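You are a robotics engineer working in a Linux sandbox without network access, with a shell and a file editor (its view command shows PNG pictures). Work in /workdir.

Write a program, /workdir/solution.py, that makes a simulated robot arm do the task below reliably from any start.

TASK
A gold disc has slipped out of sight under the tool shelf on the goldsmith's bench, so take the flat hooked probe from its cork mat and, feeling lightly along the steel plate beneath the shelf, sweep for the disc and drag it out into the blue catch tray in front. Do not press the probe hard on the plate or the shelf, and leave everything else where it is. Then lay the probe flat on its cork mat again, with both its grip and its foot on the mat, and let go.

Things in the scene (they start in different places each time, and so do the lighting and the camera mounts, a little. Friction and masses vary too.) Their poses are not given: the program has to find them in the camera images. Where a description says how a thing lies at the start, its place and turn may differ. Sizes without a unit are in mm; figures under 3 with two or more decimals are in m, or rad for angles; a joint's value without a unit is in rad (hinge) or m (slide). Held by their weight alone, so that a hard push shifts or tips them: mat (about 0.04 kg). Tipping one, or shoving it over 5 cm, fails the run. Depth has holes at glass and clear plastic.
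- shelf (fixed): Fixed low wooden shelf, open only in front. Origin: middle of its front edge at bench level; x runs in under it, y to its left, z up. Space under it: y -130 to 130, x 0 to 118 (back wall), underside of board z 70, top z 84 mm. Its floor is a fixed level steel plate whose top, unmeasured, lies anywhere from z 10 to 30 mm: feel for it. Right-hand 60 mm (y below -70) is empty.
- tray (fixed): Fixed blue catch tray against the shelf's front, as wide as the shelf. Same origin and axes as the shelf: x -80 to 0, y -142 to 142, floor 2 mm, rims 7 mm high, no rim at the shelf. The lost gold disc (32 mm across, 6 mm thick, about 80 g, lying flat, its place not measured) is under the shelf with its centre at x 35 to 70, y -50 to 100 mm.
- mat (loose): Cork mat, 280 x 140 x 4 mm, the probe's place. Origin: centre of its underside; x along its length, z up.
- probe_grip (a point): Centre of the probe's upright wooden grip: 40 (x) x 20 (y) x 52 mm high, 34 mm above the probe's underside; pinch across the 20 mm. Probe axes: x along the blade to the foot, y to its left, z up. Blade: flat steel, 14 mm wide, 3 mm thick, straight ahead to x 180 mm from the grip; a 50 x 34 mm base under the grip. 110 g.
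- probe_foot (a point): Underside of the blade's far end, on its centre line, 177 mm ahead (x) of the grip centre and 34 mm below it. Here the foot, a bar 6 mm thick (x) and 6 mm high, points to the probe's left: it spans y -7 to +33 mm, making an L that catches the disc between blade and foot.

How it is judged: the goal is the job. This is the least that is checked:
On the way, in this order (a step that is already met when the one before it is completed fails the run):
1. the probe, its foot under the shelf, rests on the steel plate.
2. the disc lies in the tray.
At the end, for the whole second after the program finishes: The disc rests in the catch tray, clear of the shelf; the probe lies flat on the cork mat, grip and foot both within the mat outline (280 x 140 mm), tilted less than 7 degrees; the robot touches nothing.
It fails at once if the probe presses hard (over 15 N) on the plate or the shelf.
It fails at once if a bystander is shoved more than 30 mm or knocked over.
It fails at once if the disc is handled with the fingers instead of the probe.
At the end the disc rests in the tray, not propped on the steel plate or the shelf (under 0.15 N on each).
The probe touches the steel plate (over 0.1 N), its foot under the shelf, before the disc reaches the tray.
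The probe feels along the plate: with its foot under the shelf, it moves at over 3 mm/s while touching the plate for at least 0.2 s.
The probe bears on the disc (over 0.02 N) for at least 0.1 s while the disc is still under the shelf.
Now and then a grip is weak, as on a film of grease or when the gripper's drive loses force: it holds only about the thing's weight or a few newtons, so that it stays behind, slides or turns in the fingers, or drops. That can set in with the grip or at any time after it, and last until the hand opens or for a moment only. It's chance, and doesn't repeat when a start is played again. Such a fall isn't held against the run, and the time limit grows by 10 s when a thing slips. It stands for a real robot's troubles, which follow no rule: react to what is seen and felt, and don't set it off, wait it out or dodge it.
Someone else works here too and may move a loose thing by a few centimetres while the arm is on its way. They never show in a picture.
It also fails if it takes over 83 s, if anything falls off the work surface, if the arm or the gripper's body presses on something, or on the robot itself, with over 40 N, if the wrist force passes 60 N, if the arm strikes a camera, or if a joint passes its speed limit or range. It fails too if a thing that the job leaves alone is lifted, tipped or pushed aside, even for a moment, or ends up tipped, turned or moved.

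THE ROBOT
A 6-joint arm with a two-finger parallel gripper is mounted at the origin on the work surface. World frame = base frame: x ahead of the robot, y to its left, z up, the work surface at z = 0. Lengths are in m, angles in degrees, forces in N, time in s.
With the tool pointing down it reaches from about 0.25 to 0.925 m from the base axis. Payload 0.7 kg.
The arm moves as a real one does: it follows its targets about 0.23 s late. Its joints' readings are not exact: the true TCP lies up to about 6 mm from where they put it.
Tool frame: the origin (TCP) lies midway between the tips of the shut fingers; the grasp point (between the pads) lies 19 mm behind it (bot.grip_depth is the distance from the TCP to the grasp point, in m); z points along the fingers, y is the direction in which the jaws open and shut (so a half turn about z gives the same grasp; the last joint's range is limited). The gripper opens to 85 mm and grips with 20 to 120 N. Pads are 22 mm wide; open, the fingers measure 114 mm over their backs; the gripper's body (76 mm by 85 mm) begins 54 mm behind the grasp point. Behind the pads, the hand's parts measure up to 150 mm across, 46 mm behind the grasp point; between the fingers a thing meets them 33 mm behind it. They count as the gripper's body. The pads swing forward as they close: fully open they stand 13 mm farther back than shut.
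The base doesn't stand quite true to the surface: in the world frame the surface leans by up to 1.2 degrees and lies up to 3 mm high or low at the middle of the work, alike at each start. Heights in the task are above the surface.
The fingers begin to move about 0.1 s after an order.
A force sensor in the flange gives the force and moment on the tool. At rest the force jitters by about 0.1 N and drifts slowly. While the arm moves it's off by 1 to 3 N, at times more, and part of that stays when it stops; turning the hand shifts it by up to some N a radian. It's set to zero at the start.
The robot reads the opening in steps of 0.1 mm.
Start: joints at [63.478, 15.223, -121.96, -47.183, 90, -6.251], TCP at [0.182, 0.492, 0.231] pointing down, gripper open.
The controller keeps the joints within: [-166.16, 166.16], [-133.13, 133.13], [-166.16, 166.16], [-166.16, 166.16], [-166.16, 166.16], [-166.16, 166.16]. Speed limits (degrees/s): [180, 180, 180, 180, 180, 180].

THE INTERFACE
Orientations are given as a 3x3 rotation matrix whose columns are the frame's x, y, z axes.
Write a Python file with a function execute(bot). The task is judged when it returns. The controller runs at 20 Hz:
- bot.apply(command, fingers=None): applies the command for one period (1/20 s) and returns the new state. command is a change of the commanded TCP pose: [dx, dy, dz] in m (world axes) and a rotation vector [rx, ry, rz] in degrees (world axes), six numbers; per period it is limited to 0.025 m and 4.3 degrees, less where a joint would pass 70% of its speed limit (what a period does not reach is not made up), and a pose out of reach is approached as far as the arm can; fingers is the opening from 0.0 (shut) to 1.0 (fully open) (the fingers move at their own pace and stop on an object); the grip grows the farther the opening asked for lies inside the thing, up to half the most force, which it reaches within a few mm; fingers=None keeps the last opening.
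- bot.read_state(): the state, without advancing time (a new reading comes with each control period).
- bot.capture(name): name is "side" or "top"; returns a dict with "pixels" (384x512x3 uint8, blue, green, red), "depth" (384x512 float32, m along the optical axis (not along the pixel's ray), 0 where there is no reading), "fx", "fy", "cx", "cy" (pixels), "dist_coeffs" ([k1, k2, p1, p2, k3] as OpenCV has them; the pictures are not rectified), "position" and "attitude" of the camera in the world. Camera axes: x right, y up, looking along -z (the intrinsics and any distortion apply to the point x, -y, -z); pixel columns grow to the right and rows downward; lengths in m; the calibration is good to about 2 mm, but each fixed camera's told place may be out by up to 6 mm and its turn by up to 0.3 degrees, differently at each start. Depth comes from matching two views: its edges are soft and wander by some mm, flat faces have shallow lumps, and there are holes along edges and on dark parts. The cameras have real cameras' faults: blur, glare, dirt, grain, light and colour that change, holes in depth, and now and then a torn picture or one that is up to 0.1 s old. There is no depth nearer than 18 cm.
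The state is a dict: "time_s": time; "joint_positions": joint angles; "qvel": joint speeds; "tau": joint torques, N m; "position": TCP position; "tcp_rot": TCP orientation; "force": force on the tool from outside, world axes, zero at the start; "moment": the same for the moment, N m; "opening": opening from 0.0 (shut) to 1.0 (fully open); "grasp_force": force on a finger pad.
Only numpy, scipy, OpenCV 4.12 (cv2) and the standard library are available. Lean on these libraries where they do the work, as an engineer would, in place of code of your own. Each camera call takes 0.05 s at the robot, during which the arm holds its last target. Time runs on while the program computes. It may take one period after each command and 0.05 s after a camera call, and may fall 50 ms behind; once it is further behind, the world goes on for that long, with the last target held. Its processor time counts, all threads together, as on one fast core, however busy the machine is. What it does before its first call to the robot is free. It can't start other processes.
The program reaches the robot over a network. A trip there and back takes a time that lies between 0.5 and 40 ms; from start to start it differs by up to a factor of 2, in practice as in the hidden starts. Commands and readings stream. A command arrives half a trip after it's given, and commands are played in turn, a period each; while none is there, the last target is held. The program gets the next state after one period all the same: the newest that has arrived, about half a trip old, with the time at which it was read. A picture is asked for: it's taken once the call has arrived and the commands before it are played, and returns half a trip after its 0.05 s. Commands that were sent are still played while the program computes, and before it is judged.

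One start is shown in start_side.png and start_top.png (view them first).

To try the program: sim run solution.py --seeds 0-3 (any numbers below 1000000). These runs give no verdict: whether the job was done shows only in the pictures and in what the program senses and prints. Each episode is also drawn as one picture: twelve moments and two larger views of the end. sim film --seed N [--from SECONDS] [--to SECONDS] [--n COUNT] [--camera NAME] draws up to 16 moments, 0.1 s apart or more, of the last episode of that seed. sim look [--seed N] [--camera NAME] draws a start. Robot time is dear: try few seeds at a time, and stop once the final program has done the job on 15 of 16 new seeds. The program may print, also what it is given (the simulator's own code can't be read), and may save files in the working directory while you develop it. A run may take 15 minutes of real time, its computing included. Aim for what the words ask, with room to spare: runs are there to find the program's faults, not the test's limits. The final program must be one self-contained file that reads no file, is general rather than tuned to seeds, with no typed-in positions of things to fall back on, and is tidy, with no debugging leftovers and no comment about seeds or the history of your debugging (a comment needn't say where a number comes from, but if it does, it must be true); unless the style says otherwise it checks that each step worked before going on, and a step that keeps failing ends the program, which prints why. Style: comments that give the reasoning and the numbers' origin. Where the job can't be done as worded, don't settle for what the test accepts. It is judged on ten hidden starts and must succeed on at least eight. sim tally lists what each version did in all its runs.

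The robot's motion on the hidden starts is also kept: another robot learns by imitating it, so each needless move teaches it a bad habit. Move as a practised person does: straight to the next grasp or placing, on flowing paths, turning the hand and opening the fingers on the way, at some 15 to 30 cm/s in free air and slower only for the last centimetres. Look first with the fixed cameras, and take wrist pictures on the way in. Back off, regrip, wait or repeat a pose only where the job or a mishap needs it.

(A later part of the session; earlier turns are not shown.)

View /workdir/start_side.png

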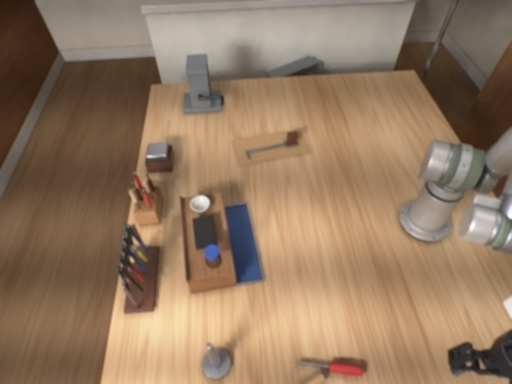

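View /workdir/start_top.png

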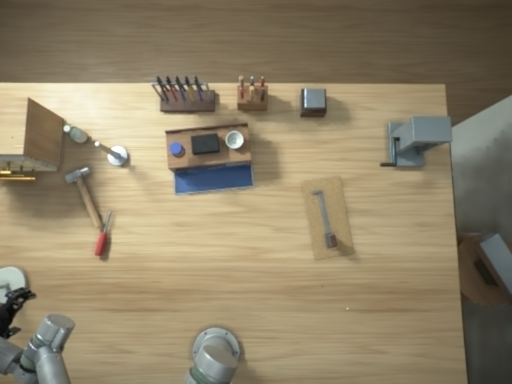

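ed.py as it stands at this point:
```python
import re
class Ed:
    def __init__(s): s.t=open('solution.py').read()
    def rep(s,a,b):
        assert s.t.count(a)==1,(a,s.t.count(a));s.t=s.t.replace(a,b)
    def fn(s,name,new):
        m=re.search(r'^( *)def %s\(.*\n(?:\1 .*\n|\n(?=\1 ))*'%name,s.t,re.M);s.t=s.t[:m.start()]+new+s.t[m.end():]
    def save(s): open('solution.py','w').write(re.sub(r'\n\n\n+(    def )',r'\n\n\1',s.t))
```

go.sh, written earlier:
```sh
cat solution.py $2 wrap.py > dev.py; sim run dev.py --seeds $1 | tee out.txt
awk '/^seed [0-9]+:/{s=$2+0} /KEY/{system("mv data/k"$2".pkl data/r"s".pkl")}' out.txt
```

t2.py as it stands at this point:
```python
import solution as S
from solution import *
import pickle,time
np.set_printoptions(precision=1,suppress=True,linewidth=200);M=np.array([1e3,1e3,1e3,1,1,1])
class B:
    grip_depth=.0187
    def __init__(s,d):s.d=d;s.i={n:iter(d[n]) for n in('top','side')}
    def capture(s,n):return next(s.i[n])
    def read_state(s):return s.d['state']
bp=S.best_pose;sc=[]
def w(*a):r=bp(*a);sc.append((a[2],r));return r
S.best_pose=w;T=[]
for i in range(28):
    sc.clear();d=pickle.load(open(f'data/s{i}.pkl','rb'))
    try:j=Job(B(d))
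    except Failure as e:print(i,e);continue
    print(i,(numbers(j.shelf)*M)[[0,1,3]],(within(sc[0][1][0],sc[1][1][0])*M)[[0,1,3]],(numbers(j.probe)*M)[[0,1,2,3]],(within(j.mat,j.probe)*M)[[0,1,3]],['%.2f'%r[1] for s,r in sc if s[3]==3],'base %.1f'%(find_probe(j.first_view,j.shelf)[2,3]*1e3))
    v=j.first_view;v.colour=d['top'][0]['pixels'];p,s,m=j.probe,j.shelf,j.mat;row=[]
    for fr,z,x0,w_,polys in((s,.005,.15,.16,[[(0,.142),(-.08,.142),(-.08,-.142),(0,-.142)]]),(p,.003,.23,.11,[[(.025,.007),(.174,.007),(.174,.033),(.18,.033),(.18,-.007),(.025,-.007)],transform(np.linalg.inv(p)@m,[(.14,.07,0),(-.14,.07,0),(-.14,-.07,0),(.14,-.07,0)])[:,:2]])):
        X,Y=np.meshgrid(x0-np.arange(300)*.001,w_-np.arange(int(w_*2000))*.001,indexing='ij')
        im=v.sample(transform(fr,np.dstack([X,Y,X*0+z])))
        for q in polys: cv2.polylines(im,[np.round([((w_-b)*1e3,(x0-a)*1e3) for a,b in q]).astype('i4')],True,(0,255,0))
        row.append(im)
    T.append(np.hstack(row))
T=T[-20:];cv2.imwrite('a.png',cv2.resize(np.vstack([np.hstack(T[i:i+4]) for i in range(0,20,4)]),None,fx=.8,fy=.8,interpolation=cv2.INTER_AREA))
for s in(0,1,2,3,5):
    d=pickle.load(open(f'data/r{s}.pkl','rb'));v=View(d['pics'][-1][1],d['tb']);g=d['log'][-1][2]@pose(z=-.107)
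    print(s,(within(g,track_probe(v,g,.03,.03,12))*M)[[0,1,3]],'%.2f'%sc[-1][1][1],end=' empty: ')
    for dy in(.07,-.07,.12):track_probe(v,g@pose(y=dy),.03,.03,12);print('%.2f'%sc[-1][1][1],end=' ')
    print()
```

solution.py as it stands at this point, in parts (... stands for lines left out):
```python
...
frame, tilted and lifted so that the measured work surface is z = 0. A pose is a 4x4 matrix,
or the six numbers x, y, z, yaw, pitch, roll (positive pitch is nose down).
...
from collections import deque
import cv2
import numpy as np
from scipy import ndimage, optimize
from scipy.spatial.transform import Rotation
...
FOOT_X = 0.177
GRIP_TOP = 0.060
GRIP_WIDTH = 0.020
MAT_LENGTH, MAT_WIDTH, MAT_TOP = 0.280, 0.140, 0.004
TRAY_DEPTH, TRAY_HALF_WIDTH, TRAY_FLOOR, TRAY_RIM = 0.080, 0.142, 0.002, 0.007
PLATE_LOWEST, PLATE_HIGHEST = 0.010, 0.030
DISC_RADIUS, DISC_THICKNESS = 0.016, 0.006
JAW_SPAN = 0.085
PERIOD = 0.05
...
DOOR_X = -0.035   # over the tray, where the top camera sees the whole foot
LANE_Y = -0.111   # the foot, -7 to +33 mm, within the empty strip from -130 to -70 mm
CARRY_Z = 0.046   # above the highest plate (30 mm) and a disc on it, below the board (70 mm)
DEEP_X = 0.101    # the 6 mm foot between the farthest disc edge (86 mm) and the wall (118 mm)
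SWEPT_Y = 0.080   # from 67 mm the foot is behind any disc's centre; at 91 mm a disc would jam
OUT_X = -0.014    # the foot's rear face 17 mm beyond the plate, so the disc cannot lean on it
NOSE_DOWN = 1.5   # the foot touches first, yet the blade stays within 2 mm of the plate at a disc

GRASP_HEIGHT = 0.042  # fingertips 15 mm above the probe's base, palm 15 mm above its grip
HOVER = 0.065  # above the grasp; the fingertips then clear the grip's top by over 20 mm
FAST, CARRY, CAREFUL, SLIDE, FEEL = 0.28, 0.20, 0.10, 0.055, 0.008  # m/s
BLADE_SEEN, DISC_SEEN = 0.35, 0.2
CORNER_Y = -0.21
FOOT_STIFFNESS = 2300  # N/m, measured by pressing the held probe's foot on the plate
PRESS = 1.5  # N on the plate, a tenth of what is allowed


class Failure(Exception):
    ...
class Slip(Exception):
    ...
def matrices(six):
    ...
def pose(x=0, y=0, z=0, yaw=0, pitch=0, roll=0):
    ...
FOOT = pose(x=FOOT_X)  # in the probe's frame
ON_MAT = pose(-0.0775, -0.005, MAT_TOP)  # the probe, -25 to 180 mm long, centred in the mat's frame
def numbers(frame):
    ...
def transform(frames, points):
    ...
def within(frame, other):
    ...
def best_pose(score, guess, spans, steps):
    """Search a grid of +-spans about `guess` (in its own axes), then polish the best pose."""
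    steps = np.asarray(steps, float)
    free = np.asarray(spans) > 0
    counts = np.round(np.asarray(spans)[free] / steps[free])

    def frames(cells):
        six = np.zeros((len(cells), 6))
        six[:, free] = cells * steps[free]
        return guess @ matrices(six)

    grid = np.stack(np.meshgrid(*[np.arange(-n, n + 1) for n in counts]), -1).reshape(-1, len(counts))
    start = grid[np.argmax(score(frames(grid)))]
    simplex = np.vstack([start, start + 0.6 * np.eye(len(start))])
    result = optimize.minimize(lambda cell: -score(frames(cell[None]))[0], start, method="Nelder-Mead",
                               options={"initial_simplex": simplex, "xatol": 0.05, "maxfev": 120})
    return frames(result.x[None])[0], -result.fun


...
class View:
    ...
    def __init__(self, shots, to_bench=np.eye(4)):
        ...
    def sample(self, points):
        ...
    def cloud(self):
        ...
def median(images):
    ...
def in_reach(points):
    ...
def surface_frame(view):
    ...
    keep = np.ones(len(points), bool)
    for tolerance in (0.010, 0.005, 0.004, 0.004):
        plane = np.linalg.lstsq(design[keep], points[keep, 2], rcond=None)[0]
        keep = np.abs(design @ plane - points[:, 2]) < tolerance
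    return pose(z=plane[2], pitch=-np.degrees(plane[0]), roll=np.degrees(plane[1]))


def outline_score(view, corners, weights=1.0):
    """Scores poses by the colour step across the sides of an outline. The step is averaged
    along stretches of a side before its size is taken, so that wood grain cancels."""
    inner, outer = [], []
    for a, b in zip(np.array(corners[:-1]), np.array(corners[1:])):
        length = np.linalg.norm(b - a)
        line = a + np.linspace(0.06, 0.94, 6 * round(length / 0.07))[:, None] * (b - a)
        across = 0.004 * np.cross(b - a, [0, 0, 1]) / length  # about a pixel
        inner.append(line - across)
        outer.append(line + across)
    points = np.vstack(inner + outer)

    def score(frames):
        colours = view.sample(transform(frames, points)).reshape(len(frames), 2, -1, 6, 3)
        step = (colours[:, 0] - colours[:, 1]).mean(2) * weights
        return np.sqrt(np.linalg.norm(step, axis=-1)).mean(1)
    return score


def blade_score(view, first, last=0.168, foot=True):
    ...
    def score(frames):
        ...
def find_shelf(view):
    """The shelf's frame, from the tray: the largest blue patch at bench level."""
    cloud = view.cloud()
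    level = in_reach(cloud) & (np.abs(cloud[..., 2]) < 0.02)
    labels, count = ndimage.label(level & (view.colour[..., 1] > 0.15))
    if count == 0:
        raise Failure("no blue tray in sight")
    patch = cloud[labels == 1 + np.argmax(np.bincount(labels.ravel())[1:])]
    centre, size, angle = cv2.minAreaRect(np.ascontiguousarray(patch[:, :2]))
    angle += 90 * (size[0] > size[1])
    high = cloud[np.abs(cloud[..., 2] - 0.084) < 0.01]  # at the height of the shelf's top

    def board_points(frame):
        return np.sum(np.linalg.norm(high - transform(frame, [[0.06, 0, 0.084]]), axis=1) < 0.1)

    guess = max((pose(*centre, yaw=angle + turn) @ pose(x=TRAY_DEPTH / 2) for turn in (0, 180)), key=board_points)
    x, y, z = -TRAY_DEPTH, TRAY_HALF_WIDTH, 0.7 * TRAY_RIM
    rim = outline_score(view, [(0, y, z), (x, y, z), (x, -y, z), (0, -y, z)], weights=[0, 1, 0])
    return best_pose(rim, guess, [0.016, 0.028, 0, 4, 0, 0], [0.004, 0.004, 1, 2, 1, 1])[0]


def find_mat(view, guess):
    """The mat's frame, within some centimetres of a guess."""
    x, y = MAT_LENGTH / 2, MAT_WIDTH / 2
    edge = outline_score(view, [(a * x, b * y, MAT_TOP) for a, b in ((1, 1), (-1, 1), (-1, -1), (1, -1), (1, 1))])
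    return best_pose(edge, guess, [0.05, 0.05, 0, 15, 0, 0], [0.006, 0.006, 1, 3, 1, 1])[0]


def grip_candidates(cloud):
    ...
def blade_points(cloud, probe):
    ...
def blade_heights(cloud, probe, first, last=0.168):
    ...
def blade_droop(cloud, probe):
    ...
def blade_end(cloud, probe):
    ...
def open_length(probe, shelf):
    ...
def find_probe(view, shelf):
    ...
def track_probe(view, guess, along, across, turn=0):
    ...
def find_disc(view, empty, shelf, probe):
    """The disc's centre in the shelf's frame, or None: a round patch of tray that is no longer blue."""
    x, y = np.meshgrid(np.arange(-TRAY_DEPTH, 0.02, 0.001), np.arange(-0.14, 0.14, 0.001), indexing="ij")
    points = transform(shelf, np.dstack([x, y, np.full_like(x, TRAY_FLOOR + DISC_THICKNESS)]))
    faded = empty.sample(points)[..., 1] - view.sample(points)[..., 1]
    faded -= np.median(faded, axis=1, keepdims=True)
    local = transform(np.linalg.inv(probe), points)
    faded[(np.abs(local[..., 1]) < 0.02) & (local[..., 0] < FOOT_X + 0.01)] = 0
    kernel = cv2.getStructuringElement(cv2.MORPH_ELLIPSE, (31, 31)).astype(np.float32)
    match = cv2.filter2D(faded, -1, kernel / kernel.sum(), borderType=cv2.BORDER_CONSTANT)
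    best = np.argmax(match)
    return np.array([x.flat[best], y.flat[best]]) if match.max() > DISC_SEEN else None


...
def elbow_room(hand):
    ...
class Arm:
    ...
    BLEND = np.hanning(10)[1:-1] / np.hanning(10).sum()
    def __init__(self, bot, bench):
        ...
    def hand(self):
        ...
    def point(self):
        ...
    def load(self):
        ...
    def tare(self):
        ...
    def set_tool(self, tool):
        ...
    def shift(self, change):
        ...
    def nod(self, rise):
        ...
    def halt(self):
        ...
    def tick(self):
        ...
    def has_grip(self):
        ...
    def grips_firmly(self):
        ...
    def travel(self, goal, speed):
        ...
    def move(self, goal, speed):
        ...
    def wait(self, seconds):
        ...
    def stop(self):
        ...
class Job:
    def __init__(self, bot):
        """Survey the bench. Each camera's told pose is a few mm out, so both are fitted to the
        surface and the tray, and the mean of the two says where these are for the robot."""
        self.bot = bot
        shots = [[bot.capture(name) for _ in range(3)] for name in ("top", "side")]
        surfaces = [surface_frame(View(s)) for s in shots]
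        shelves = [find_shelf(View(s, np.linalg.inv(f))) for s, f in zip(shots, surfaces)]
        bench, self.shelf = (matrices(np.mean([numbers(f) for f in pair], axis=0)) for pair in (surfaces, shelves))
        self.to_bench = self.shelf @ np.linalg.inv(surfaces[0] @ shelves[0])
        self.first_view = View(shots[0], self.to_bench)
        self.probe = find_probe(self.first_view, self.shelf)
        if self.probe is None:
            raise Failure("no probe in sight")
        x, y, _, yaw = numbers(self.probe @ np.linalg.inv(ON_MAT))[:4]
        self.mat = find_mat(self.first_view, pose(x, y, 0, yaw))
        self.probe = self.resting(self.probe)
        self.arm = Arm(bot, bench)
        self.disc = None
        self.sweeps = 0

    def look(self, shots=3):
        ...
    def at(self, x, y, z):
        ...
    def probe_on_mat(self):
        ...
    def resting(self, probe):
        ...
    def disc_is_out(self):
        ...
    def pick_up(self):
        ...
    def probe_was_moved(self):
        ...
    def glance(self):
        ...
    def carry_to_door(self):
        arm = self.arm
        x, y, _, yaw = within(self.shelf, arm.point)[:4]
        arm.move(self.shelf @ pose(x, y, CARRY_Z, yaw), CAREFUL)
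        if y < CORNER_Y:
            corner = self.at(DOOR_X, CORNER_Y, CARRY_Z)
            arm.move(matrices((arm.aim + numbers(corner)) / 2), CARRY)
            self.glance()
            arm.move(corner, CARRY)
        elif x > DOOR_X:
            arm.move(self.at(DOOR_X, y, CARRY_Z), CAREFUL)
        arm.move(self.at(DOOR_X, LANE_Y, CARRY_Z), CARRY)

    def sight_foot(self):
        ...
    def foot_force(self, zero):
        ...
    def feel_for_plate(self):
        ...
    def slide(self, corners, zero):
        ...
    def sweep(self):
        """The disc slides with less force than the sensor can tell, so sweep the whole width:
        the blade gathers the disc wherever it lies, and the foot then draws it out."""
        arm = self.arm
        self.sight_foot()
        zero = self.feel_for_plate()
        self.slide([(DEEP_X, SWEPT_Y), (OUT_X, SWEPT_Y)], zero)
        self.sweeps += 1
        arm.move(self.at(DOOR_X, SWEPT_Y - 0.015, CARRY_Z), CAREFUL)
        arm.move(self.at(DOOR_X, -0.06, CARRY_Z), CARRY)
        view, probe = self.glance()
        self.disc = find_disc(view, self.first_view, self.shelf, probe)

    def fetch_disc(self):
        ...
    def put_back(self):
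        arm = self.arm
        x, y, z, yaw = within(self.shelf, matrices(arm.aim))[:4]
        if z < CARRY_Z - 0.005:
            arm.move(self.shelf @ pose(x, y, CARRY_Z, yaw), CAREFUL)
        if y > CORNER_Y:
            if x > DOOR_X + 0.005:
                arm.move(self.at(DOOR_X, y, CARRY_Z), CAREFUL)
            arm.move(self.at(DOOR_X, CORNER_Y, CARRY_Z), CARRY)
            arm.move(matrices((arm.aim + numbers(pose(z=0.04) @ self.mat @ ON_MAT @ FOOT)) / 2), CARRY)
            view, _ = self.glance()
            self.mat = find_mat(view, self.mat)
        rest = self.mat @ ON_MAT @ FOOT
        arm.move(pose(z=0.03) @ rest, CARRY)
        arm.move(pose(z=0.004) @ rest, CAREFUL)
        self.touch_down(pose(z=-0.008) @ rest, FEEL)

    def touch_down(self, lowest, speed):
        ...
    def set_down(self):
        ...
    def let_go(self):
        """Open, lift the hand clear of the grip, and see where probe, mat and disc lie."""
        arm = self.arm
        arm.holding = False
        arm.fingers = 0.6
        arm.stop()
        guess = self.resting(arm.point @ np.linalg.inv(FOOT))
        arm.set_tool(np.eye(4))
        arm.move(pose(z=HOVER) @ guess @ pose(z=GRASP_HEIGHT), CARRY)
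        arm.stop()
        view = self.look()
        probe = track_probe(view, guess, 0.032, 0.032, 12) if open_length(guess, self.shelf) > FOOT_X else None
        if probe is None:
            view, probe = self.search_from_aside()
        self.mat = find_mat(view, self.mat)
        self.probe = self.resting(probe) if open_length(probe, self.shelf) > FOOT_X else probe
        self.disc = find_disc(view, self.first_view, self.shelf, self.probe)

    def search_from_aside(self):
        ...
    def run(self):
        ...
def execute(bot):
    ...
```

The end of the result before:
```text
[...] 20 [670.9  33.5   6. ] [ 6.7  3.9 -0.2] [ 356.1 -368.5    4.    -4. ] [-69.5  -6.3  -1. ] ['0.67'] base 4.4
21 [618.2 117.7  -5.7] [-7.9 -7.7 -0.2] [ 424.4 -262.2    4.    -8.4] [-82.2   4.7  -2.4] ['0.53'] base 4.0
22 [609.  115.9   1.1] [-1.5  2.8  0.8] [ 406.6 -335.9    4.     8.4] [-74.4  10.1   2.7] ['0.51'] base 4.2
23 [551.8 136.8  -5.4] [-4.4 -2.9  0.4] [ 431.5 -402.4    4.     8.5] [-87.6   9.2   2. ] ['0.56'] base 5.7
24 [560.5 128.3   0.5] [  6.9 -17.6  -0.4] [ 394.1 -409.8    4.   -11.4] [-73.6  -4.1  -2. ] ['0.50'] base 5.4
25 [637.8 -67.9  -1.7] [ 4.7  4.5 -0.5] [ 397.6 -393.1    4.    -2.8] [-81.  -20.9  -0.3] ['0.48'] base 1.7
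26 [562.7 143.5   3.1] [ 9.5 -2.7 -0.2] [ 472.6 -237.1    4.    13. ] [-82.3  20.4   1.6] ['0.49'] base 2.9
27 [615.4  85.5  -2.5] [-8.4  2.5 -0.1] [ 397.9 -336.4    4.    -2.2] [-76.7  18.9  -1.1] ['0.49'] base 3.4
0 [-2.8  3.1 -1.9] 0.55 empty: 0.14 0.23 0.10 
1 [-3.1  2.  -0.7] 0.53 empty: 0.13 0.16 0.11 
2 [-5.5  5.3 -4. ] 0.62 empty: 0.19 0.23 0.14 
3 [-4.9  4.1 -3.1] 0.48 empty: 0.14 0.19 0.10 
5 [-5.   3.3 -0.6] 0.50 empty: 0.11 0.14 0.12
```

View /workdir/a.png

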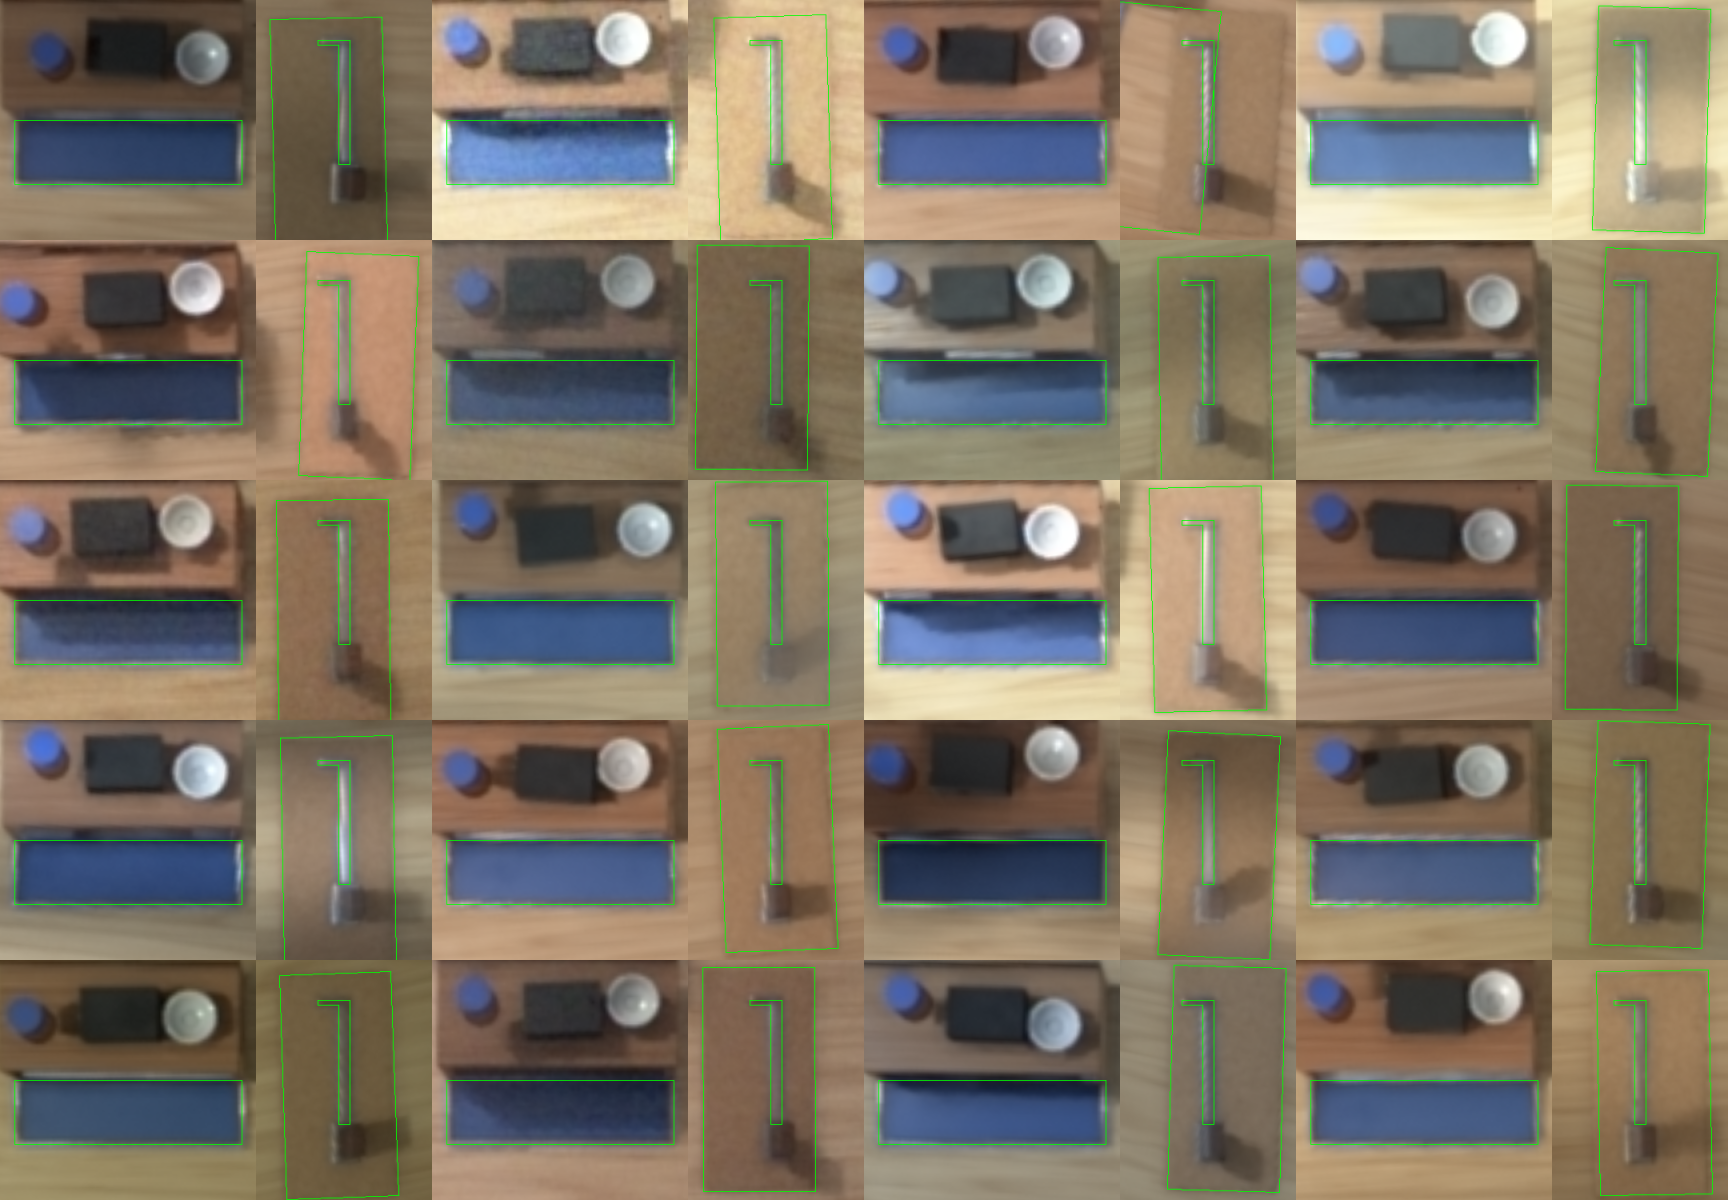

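```bash
cd /workdir; python3 - <<'E'
from ed import Ed
e=Ed()
e.rep('''    """Scores poses by the colour step across the sides of an outline. The step is averaged
    along stretches of a side before its size is taken, so that wood grain cancels."""''','''    """Scores poses by the colour step across an outline. Steps are capped softly and then summed
    with their signs: a faint one that is alike all round beats wood grain and stray strong edges."""''')
e.rep("def outline_score(view, corners, weights=1.0)","def outline_score(view, corners, weights)")
e.rep("        return np.sqrt(np.linalg.norm(step, axis=-1)).mean(1)","        return np.linalg.norm((step / (1 + np.linalg.norm(step, axis=-1, keepdims=True))).mean(1), axis=-1)")
e.rep("""    edge = outline_score(view, [(a * x, b * y, MAT_TOP) for a, b in ((1, 1), (-1, 1), (-1, -1), (1, -1), (1, 1))])
""","""    corners = [(a * x, b * y, MAT_TOP) for a, b in ((1, 1), (-1, 1), (-1, -1), (1, -1), (1, 1))]
    edge = outline_score(view, corners, weights=[12, 20, 20])
""")
e.rep('method="Nelder-Mead",\n','method="Nelder-Mead",\n                               bounds=optimize.Bounds(-counts - 0.6, counts + 0.6),\n')
e.rep("""            corner = self.at(DOOR_X, CORNER_Y, CARRY_Z)
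            arm.move(matrices((arm.aim + numbers(corner)) / 2), CARRY)
            self.glance()
            arm.move(corner, CARRY)
""","""            arm.move(self.at(DOOR_X, CORNER_Y, CARRY_Z), CARRY)
            if arm.point[2, 3] > CARRY_Z - 0.004:  # a picture taken during the lift would mislead
                self.glance()
""")
e.rep("BLADE_SEEN, DISC_SEEN = 0.35, 0.2","BLADE_SEEN, DISC_SEEN = 0.3, 0.2")
e.save()
E
OMP_NUM_THREADS=1 python3 t2.py | sed 's/\[[^]]*\] \[[^]]*\] \[[^]]*\]//'
python3 - <<'E'
import solution as S,pickle,numpy as np
src=open('solution.py').read().replace("    best = np.argmax(match)","    best = np.argmax(match);print('%.2f %.2f'%(match.max(),match[:,:200].max()),end=' | ')");exec(src)
for s in(0,1,2,3,5):
    d=pickle.load(open(f'data/r{s}.pkl','rb'));E=View(d['first'],d['tb'])
    for w,sh,p,t in d['pics'][1:]:
        v=View(sh,d['tb']);g=p@np.linalg.inv(FOOT)
        if 'sweep/glance' in w:g=track_probe(v,g,.012,.036)
        find_disc(v,E,d['shelf'],g)
    print()
E
```

```bash
cd /workdir; bash go.sh 9-14
```

```text
0  [-84.8 -19.5   1. ] ['0.62'] base 4.6
1  [-76.1 -14.9   2.6] ['0.55'] base 4.5
2  [-73.1  -0.3  -2.4] ['0.50'] base 3.3
3  [-86.2  22.8  -1.7] ['0.54'] base 4.7
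4  [-69.1  22.1  -2.9] ['0.51'] base 4.1
5  [-75.2  16.4   1.3] ['0.27', '0.51'] base 5.4
6  [-73.8 -19.1  -1.6] ['0.51'] base 3.7
7  [-81.  -16.2  -3.9] ['0.54'] base 3.9
8  [-67.6 -18.2  -1.3] ['0.64'] base 1.3
9  [-73.9  -0.1   1.3] ['0.51'] base 2.4
10  [-80.7  12.9   5.9] ['0.58'] base 3.6
11  [-81.2  11.6   1.6] ['0.45'] base 4.3
12  [-78.4  16.2   1.9] ['0.55'] base 3.0
13  [-84.1 -30.6   0.4] ['0.49'] base 3.2
14  [-64.1   9.2  -1.3] ['0.49'] base 2.9
15  [-80.2  15.1   3.6] ['0.51'] base 2.0
16  [-66.1 -12.8  -0.9] ['0.52'] base 2.2
17  [-85.9  -6.7  -0.7] ['0.53'] base 2.6
18  [-82.6   0.9  -1.6] ['0.49'] base 2.4
19  [-82.8 -22.6   0.1] ['0.49'] base 5.1
20  [-64.1  -7.1  -0.7] ['0.67'] base 4.4
21  [-76.9   3.3  -2.1] ['0.53'] base 4.0
22  [-72.   11.5   1.8] ['0.51'] base 4.2
23  [-87.6   8.4   1.7] ['0.56'] base 5.7
24  [-73.4  -3.9  -2.2] ['0.50'] base 5.4
25  [-81.8 -20.8  -0.3] ['0.48'] base 1.7
26  [-82.5  19.9   1.7] ['0.49'] base 2.9
27  [-71.   12.3  -0.7] ['0.49'] base 3.4
0 [-2.8  3.1 -1.9] 0.55 empty: 0.14 0.23 0.10 
1 [-3.1  2.  -0.7] 0.53 empty: 0.13 0.16 0.11 
2 [-5.5  5.3 -4. ] 0.62 empty: 0.19 0.23 0.14 
3 [-4.9  4.1 -3.1] 0.48 empty: 0.14 0.19 0.11 
5 [-5.   3.3 -0.6] 0.50 empty: 0.11 0.14 0.12 
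0.01 0.01 | 0.18 0.18 | 0.89 0.16 | 0.97 0.20 | 0.94 0.03 | 
0.02 0.02 | 0.18 0.18 | 0.66 0.13 | 0.64 0.14 | 0.72 0.01 | 
0.05 0.05 | 0.27 0.27 | 1.90 0.15 | 1.88 0.24 | 1.83 0.05 | 
0.01 0.01 | 0.02 0.02 | 0.02 0.01 | 0.29 0.29 | 1.43 0.14 | 1.43 0.24 | 1.45 0.04 | 1.40 0.05 | 
0.10 0.10 | 0.13 0.13 | 0.51 0.17 | 0.48 0.17 | 0.59 0.06 |
```

```text
seed 9: ran (23.49 s, 0.27 s of it while the program computed): {'wrist_N': 8.49, 'joint_speed': 0.26}
    0.4 probe [ 485.  -307.7    3.4    7.8   -0.1    0. ]
    0.5 mat [ 557.6 -300.     6.2] 0.38
    shelf [651.5  27.8   0.   -6.4   0.    0. ]
    3.8 pick_up/probe_was_moved track [-0.2  1.1  0. ] 0.49
    6.5 carry_to_door/glance track [ 5.4 -5.8  0. ] 0.50 droop 1.3
    7.7 sweep/sight_foot track [1.3 3.7 0. ] 0.65 droop -0.1 end 185.7
    11.6 plate 24.3
    17.1 slide max 4.5 mean 1.8 touch 1.00 j3 -152.5
    18.2 sweep/glance track [ 0.6  8.7 -0. ] 0.61 droop 2.6
    18.2 disc [-37. 102.]
    19.3 put_back/glance track [-0.9  8.  -0. ] 0.45 droop 2.2
    19.4 mat [ 560.6 -292.9    7.4] 0.48
    22.1 let_go track [ 1.  -4.3  0.2] 0.51
    22.1 mat [ 531.1 -345.6   -0.9] 0.45
    22.1 disc [-37. 102.]
    Done: the disc is in the tray and the probe is on its mat.
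seed 10: ran (27.79 s, 0.31 s of it while the program computed): {'wrist_N': 12.81, 'joint_speed': 0.34}
    0.4 probe [ 400.2 -237.9    4.    16.1   -0.1    0. ]
    0.5 mat [ 481.9 -236.1   10.1] 0.48
    shelf [605.7  67.3   0.   -4.9   0.    0. ]
    3.5 pick_up/probe_was_moved track [-0.2  0.2 -0. ] 0.58
    6.0 carry_to_door/glance track [ 0.1 -4.5  0. ] 0.61 droop 2.8
    7.2 sweep/sight_foot track [-1.6 -1.   0. ] 0.55 droop -0.3 end 186.0
    11.3 plate 22.1
    16.9 slide max 4.2 mean 1.8 touch 0.99 j3 -157.2
    17.9 sweep/glance track [ 2.  11.4  0. ] 0.55 droop -3.4
    17.9 disc [-21. 102.]
    18.9 put_back/glance track [-1.9 11.2  0. ] 0.48 droop -0.1
    18.9 mat [ 482.6 -236.1   10.6] 0.39
    21.6 let_go track [ 0.7  5.6 -0.4] 0.59
    21.7 mat [ 451.2 -242.4   10. ] 0.44
    21.7 disc [-22. 102.]
    21.8 pick_up/probe_was_moved track [ 0.1 -0.2  0. ] 0.58
    26.4 let_go track [ 1.2  4.6 -1.8] 0.56
    26.4 mat [ 489.8 -234.7   11.2] 0.46
    26.4 disc [-22. 103.]
    Done: the disc is in the tray and the probe is on its mat.
seed 11: ran (25.92 s, 0.2 s of it while the program computed): {'wrist_N': 6.56, 'joint_speed': 0.28}
    0.4 probe [ 433.2 -369.8    6.   -11.7    0.1    0. ]
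    0.4 mat [ 509.  -399.6  -13.4] 0.70
    shelf [647.9 -20.6   0.   -2.5   0.    0. ]
    3.9 pick_up/probe_was_moved track [ 0.4  0.1 -0. ] 0.45
    6.8 carry_to_door/glance track [ 2.2 -9.5  0. ] 0.42 droop 5.8
    8.1 sweep/sight_foot track [ 2.  -1.7 -0. ] 0.55 droop 2.7 end 182.9
    13.7 plate 9.8
    19.2 slide max 5.0 mean 1.9 touch 0.93 j3 -156.4
    20.3 sweep/glance track [ 0.5 10.9 -0. ] 0.51 droop 1.4
    20.3 disc [-23. 103.]
    21.6 put_back/glance track [-5.4 12.7  0. ] 0.41 droop 8.1
    21.6 mat [ 507.9 -398.7  -13.9] 0.62
    24.5 let_go track [ 0.1  4.5 -1.6] 0.45
    24.6 mat [ 508.9 -399.3  -13.5] 0.57
    24.6 disc [-24. 103.]
    Done: the disc is in the tray and the probe is on its mat.
seed 12: ran (23.72 s, 0.25 s of it while the program computed): {'wrist_N': 14.56, 'joint_speed': 0.26}
    0.4 probe [ 433.  -183.9    3.7   -6.3   -1.5   -0. ]
    0.5 mat [ 507.6 -210.7   -8.4] 0.65
    shelf [524.4 111.4   0.   -4.4   0.    0. ]
    3.4 pick_up/probe_was_moved track [-2.  -0.3  0. ] 0.56
    6.2 carry_to_door/glance track [12.5 -4.5 -0. ] 0.54 droop 0.4
    7.5 sweep/sight_foot track [ 5.4 -0.7  0. ] 0.74 droop -2.0 end 177.2
    11.6 plate 22.4
    17.1 slide max 5.3 mean 2.1 touch 0.87 j3 -164.1
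    18.1 sweep/glance track [ 0.  10.3  0. ] 0.67 droop 3.2
    18.1 disc [-20. 105.]
    19.4 put_back/glance track [-5.2  7.2 -0. ] 0.63 droop -2.3
    19.4 mat [ 507.2 -210.9   -8.8] 0.68
    22.3 let_go track [-1.7  0.8 -0.2] 0.54
    22.4 mat [ 508.3 -210.    -8.8] 0.44
    22.4 disc [-20. 105.]
    Done: the disc is in the tray and the probe is on its mat.
seed 13: ran (25.54 s, 0.17 s of it while the program computed): {'wrist_N': 8.58, 'joint_speed': 0.31}
    0.4 probe [ 379.3 -397.1    3.3   10.6   -0.7    0. ]
    0.4 mat [ 456.1 -351.9    9.2] 0.61
    shelf [614.3  59.4   0.    6.6   0.    0. ]
    3.9 pick_up/probe_was_moved track [-0.  -0.6  0. ] 0.49
    7.1 carry_to_door/glance track [ -3.3 -10.2   0. ] 0.47 droop -1.0
    8.3 sweep/sight_foot track [ 3.7 -2.1 -0. ] 0.70 droop -0.6 end 181.4
    13.3 plate 14.7
    18.8 slide max 4.7 mean 2.0 touch 0.89 j3 -160.0
    19.9 sweep/glance track [-1.   9.7  0. ] 0.73 droop 2.8
    19.9 disc [-27. 104.]
    21.2 put_back/glance track [-1.2 10.2  0. ] 0.46 droop 3.5
    21.2 mat [ 455.7 -352.9    8.7] 0.53
    24.1 let_go track [-3.9  2.  -0.6] 0.50
    24.2 mat [ 456.9 -352.     9.3] 0.50
    24.2 disc [-27. 105.]
    Done: the disc is in the tray and the probe is on its mat.
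seed 14: ran (25.93 s, 0.17 s of it while the program computed): {'wrist_N': 12.5, 'joint_speed': 0.3}
    0.4 probe [ 372.1 -293.3    3.   -10.5   -0.4    0. ]
    0.4 mat [ 433.2 -312.2   -9. ] 0.51
    shelf [613.4 212.3   0.   -3.6   0.    0. ]
    3.6 pick_up/probe_was_moved track [ 1. -0.  0.] 0.51
    7.3 carry_to_door/glance track [ 1.3 -9.2 -0. ] 0.50 droop 0.7
    8.5 sweep/sight_foot track [1.  1.3 0. ] 0.70 droop 1.5 end 182.5
    13.0 plate 18.7
    18.5 slide max 5.1 mean 1.9 touch 1.00 j3 -160.8
    19.6 sweep/glance track [ 1.3 10.5  0. ] 0.73 droop -1.3
    19.6 disc [-25. 107.]
    21.2 put_back/glance track [ 0.9  7.6 -0. ] 0.49 droop 0.4
    21.3 mat [ 432.7 -311.1   -9.1] 0.54
    24.5 let_go track [ 0.1 -2.9 -0.4] 0.49
    24.6 mat [ 444.7 -310.5  -12.4] 0.45
    24.6 disc [-26. 106.]
    Done: the disc is in the tray and the probe is on its mat.
6 run
```

```bash
cd /workdir; python3 - <<'E'
from ed import Ed
e=Ed()
e.fn('find_disc','''def find_disc(view, empty, shelf):
    """The disc's centre in the shelf's frame, or None: a round patch of tray that is no longer blue."""
    x, y = np.meshgrid(np.arange(-TRAY_DEPTH, 0.02, 0.002), np.arange(-0.14, 0.14, 0.002), indexing="ij")
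    points = transform(shelf, np.dstack([x, y, np.full_like(x, TRAY_FLOOR + DISC_THICKNESS)]))
    faded = empty.sample(points)[..., 1] - view.sample(points)[..., 1]
    faded -= np.median(faded, axis=1, keepdims=True)  # the light changes
    round_patch = cv2.getStructuringElement(cv2.MORPH_ELLIPSE, (11, 11))  # 22 mm: too wide for the blade
    faded = cv2.morphologyEx(faded, cv2.MORPH_OPEN, round_patch, borderValue=0)
    if faded.max() < DISC_SEEN:
        return None
    labels, _ = ndimage.label(faded > 0.7 * faded.max())
    disc = labels == labels.flat[np.argmax(faded)]
    return np.array([x[disc].mean(), y[disc].mean()])
''')
e.rep("self.first_view, self.shelf, probe)","self.first_view, self.shelf)");e.rep("self.first_view, self.shelf, self.probe)","self.first_view, self.shelf)")
e.fn('outline_score','''def outline_score(view, corners, weights, reach):
    """Scores poses by the colour step into an anticlockwise outline, taken `reach` to either side.
    Steps are capped softly, so a faint one all round beats wood grain and stray strong edges."""
    inner, outer = [], []
    for a, b in zip(np.array(corners[:-1]), np.array(corners[1:])):
        length = np.linalg.norm(b - a)
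        line = a + np.linspace(0.06, 0.94, 6 * round(length / 0.07))[:, None] * (b - a)
        outward = reach * np.cross(b - a, [0, 0, 1]) / length
        inner.append(line - outward)
        outer.append(line + outward)
    points = np.vstack(inner + outer)

    def score(frames):
        colours = (view.sample(transform(frames, points)) @ np.float32(weights)).reshape(len(frames), 2, -1, 6)
        step = (colours[:, 0] - colours[:, 1]).mean(2)
        return (step / (1 + np.abs(step))).mean(1)
    return score
''')
e.rep("weights=[0, 1, 0])","[0, 1, 0], 0.004)");e.rep("weights=[12, 20, 20])","MW, MR)")
e.save()
E
cat > t3.py <<'E'
import pickle,numpy as np,glob
np.set_printoptions(precision=1,suppress=True,linewidth=200)
src=open('solution.py').read().replace("    if faded.max() <","    print('%.2f'%faded.max(),end=' ')\n    if faded.max() <");exec(src)
D={s:pickle.load(open(f'data/r{s}.pkl','rb')) for s in(0,1,2,3,5,9,10,11,12,13,14)}
for s,d in D.items():
    E=View(d['first'],d['tb']);d['v']=[E]+[View(p[1],d['tb']) for p in d['pics']]
    for v in d['v'][1:]:r=find_disc(v,E,d['shelf'])
    p=find_probe(E,d['shelf']);x,y,_,a=numbers(p@np.linalg.inv(ON_MAT))[:4];MW,MR=[0,-20,-20],.005;d['g']=pose(x,y,0,a);m=d['m']=find_mat(E,d['g'])
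    ring=lambda k:E.sample(transform(m,[(t*.12,sg*(.07+k),.004) for t in np.linspace(-1,1,30) for sg in(1,-1)])[None]).mean(1)[0]
    print(s,r*1e3,ring(.008)*100,(ring(-.008)-ring(.008))*100)
for MW in([0,-20,-20],[-8,-20,-20],[-8,-10,-30],[-15,-15,-30],[-4,-7,-15],[-10,0,-40]):
  for MR in(.005,.008):
    e=np.array([np.linalg.norm(within(d['m'],find_mat(v,d['g']))[:2])*1e3 for d in D.values() for v in d['v']]);print(MW,MR,np.median(e).round(1),np.sort(e)[-6:])
E
OMP_NUM_THREADS=1 python3 t3.py
```

```text
0.01 0.01 0.36 0.86 0.94 0.92 0 [-22.9 104.1] [120.2 -60.3   9.2] [-1.9  0.7 -0.3]
0.02 0.02 0.22 0.64 0.61 0.70 1 [-33.  107.9] [133.6 -58.5  17.8] [-18.   -5.6  -7.9]
0.03 0.04 0.35 1.79 1.76 1.70 2 [-25.  100.9] [133.8 -88.5  18.5] [-18.3   2.2  -7.3]
0.01 0.01 0.01 0.01 0.45 1.38 1.35 1.38 1.34 3 [-24.5 101.1] [124.9 -55.5  15.3] [-33.6   2.1  -9.4]
0.04 0.10 0.32 0.50 0.46 0.57 5 [-23. 106.] [123.9 -33.4  12. ] [-10.  -10.   -4.3]
0.05 0.03 0.44 1.24 1.27 1.28 9 [-37.  102.1] [121.  -66.7   9. ] [-0.9 -7.7 -0.5]
0.00 0.01 0.41 1.53 1.65 1.63 1.62 1.63 10 [-22.  102.4] [135.4 -86.   -2.7] [-3.  -3.2  0.3]
0.02 0.04 0.23 0.77 0.91 0.90 11 [-24.  102.9] [111.9 -50.9  15.9] [-1.5  0.3 -1.7]
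0.06 0.06 0.23 0.79 0.83 0.82 12 [-20.7 105.6] [128.4 -85.5  -5. ] [  5.2 -15.9  -8.5]
0.04 0.03 0.33 0.82 0.81 0.85 13 [-26.9 104.5] [125.3 -74.5  10.5] [-17.    1.6  -5.2]
0.04 0.05 0.34 0.93 1.30 1.19 14 [-25.5 106. ] [119.8 -53.7  19.7] [-8.  -8.9 -4.8]
[0, -20, -20] 0.005 4.7 [ 84.2  88.9  90.4  94.8  97.6 101.6]
[0, -20, -20] 0.008 5.7 [ 70.   82.3  91.1  95.3 100.9 101.6]
[-8, -20, -20] 0.005 6.0 [ 72.5  75.6  89.6  91.9  95.4 105.5]
[-8, -20, -20] 0.008 6.2 [ 73.5  74.2  83.9  89.1  90.5 109.1]
[-8, -10, -30] 0.005 5.2 [ 71.9  71.9  72.   74.8  91.7 104.8]
[-8, -10, -30] 0.008 6.2 [ 72.3  72.3  77.   89.6  92.  108.9]
[-15, -15, -30] 0.005 6.5 [ 71.6  71.7  74.5  87.9  90.5 105. ]
[-15, -15, -30] 0.008 6.8 [ 72.3  72.5  77.1  88.6  90.6 108.6]
[-4, -7, -15] 0.005 4.8 [ 72.4  72.4  72.4  74.7  91.8 105.3]
[-4, -7, -15] 0.008 5.0 [ 72.7  72.9  77.2  90.2  96.2 108.8]
[-10, 0, -40] 0.005 6.4 [71.3 71.4 71.5 71.5 72.7 76.2]
[-10, 0, -40] 0.008 6.6 [70.8 70.9 71.  71.9 79.4 82.9]
```

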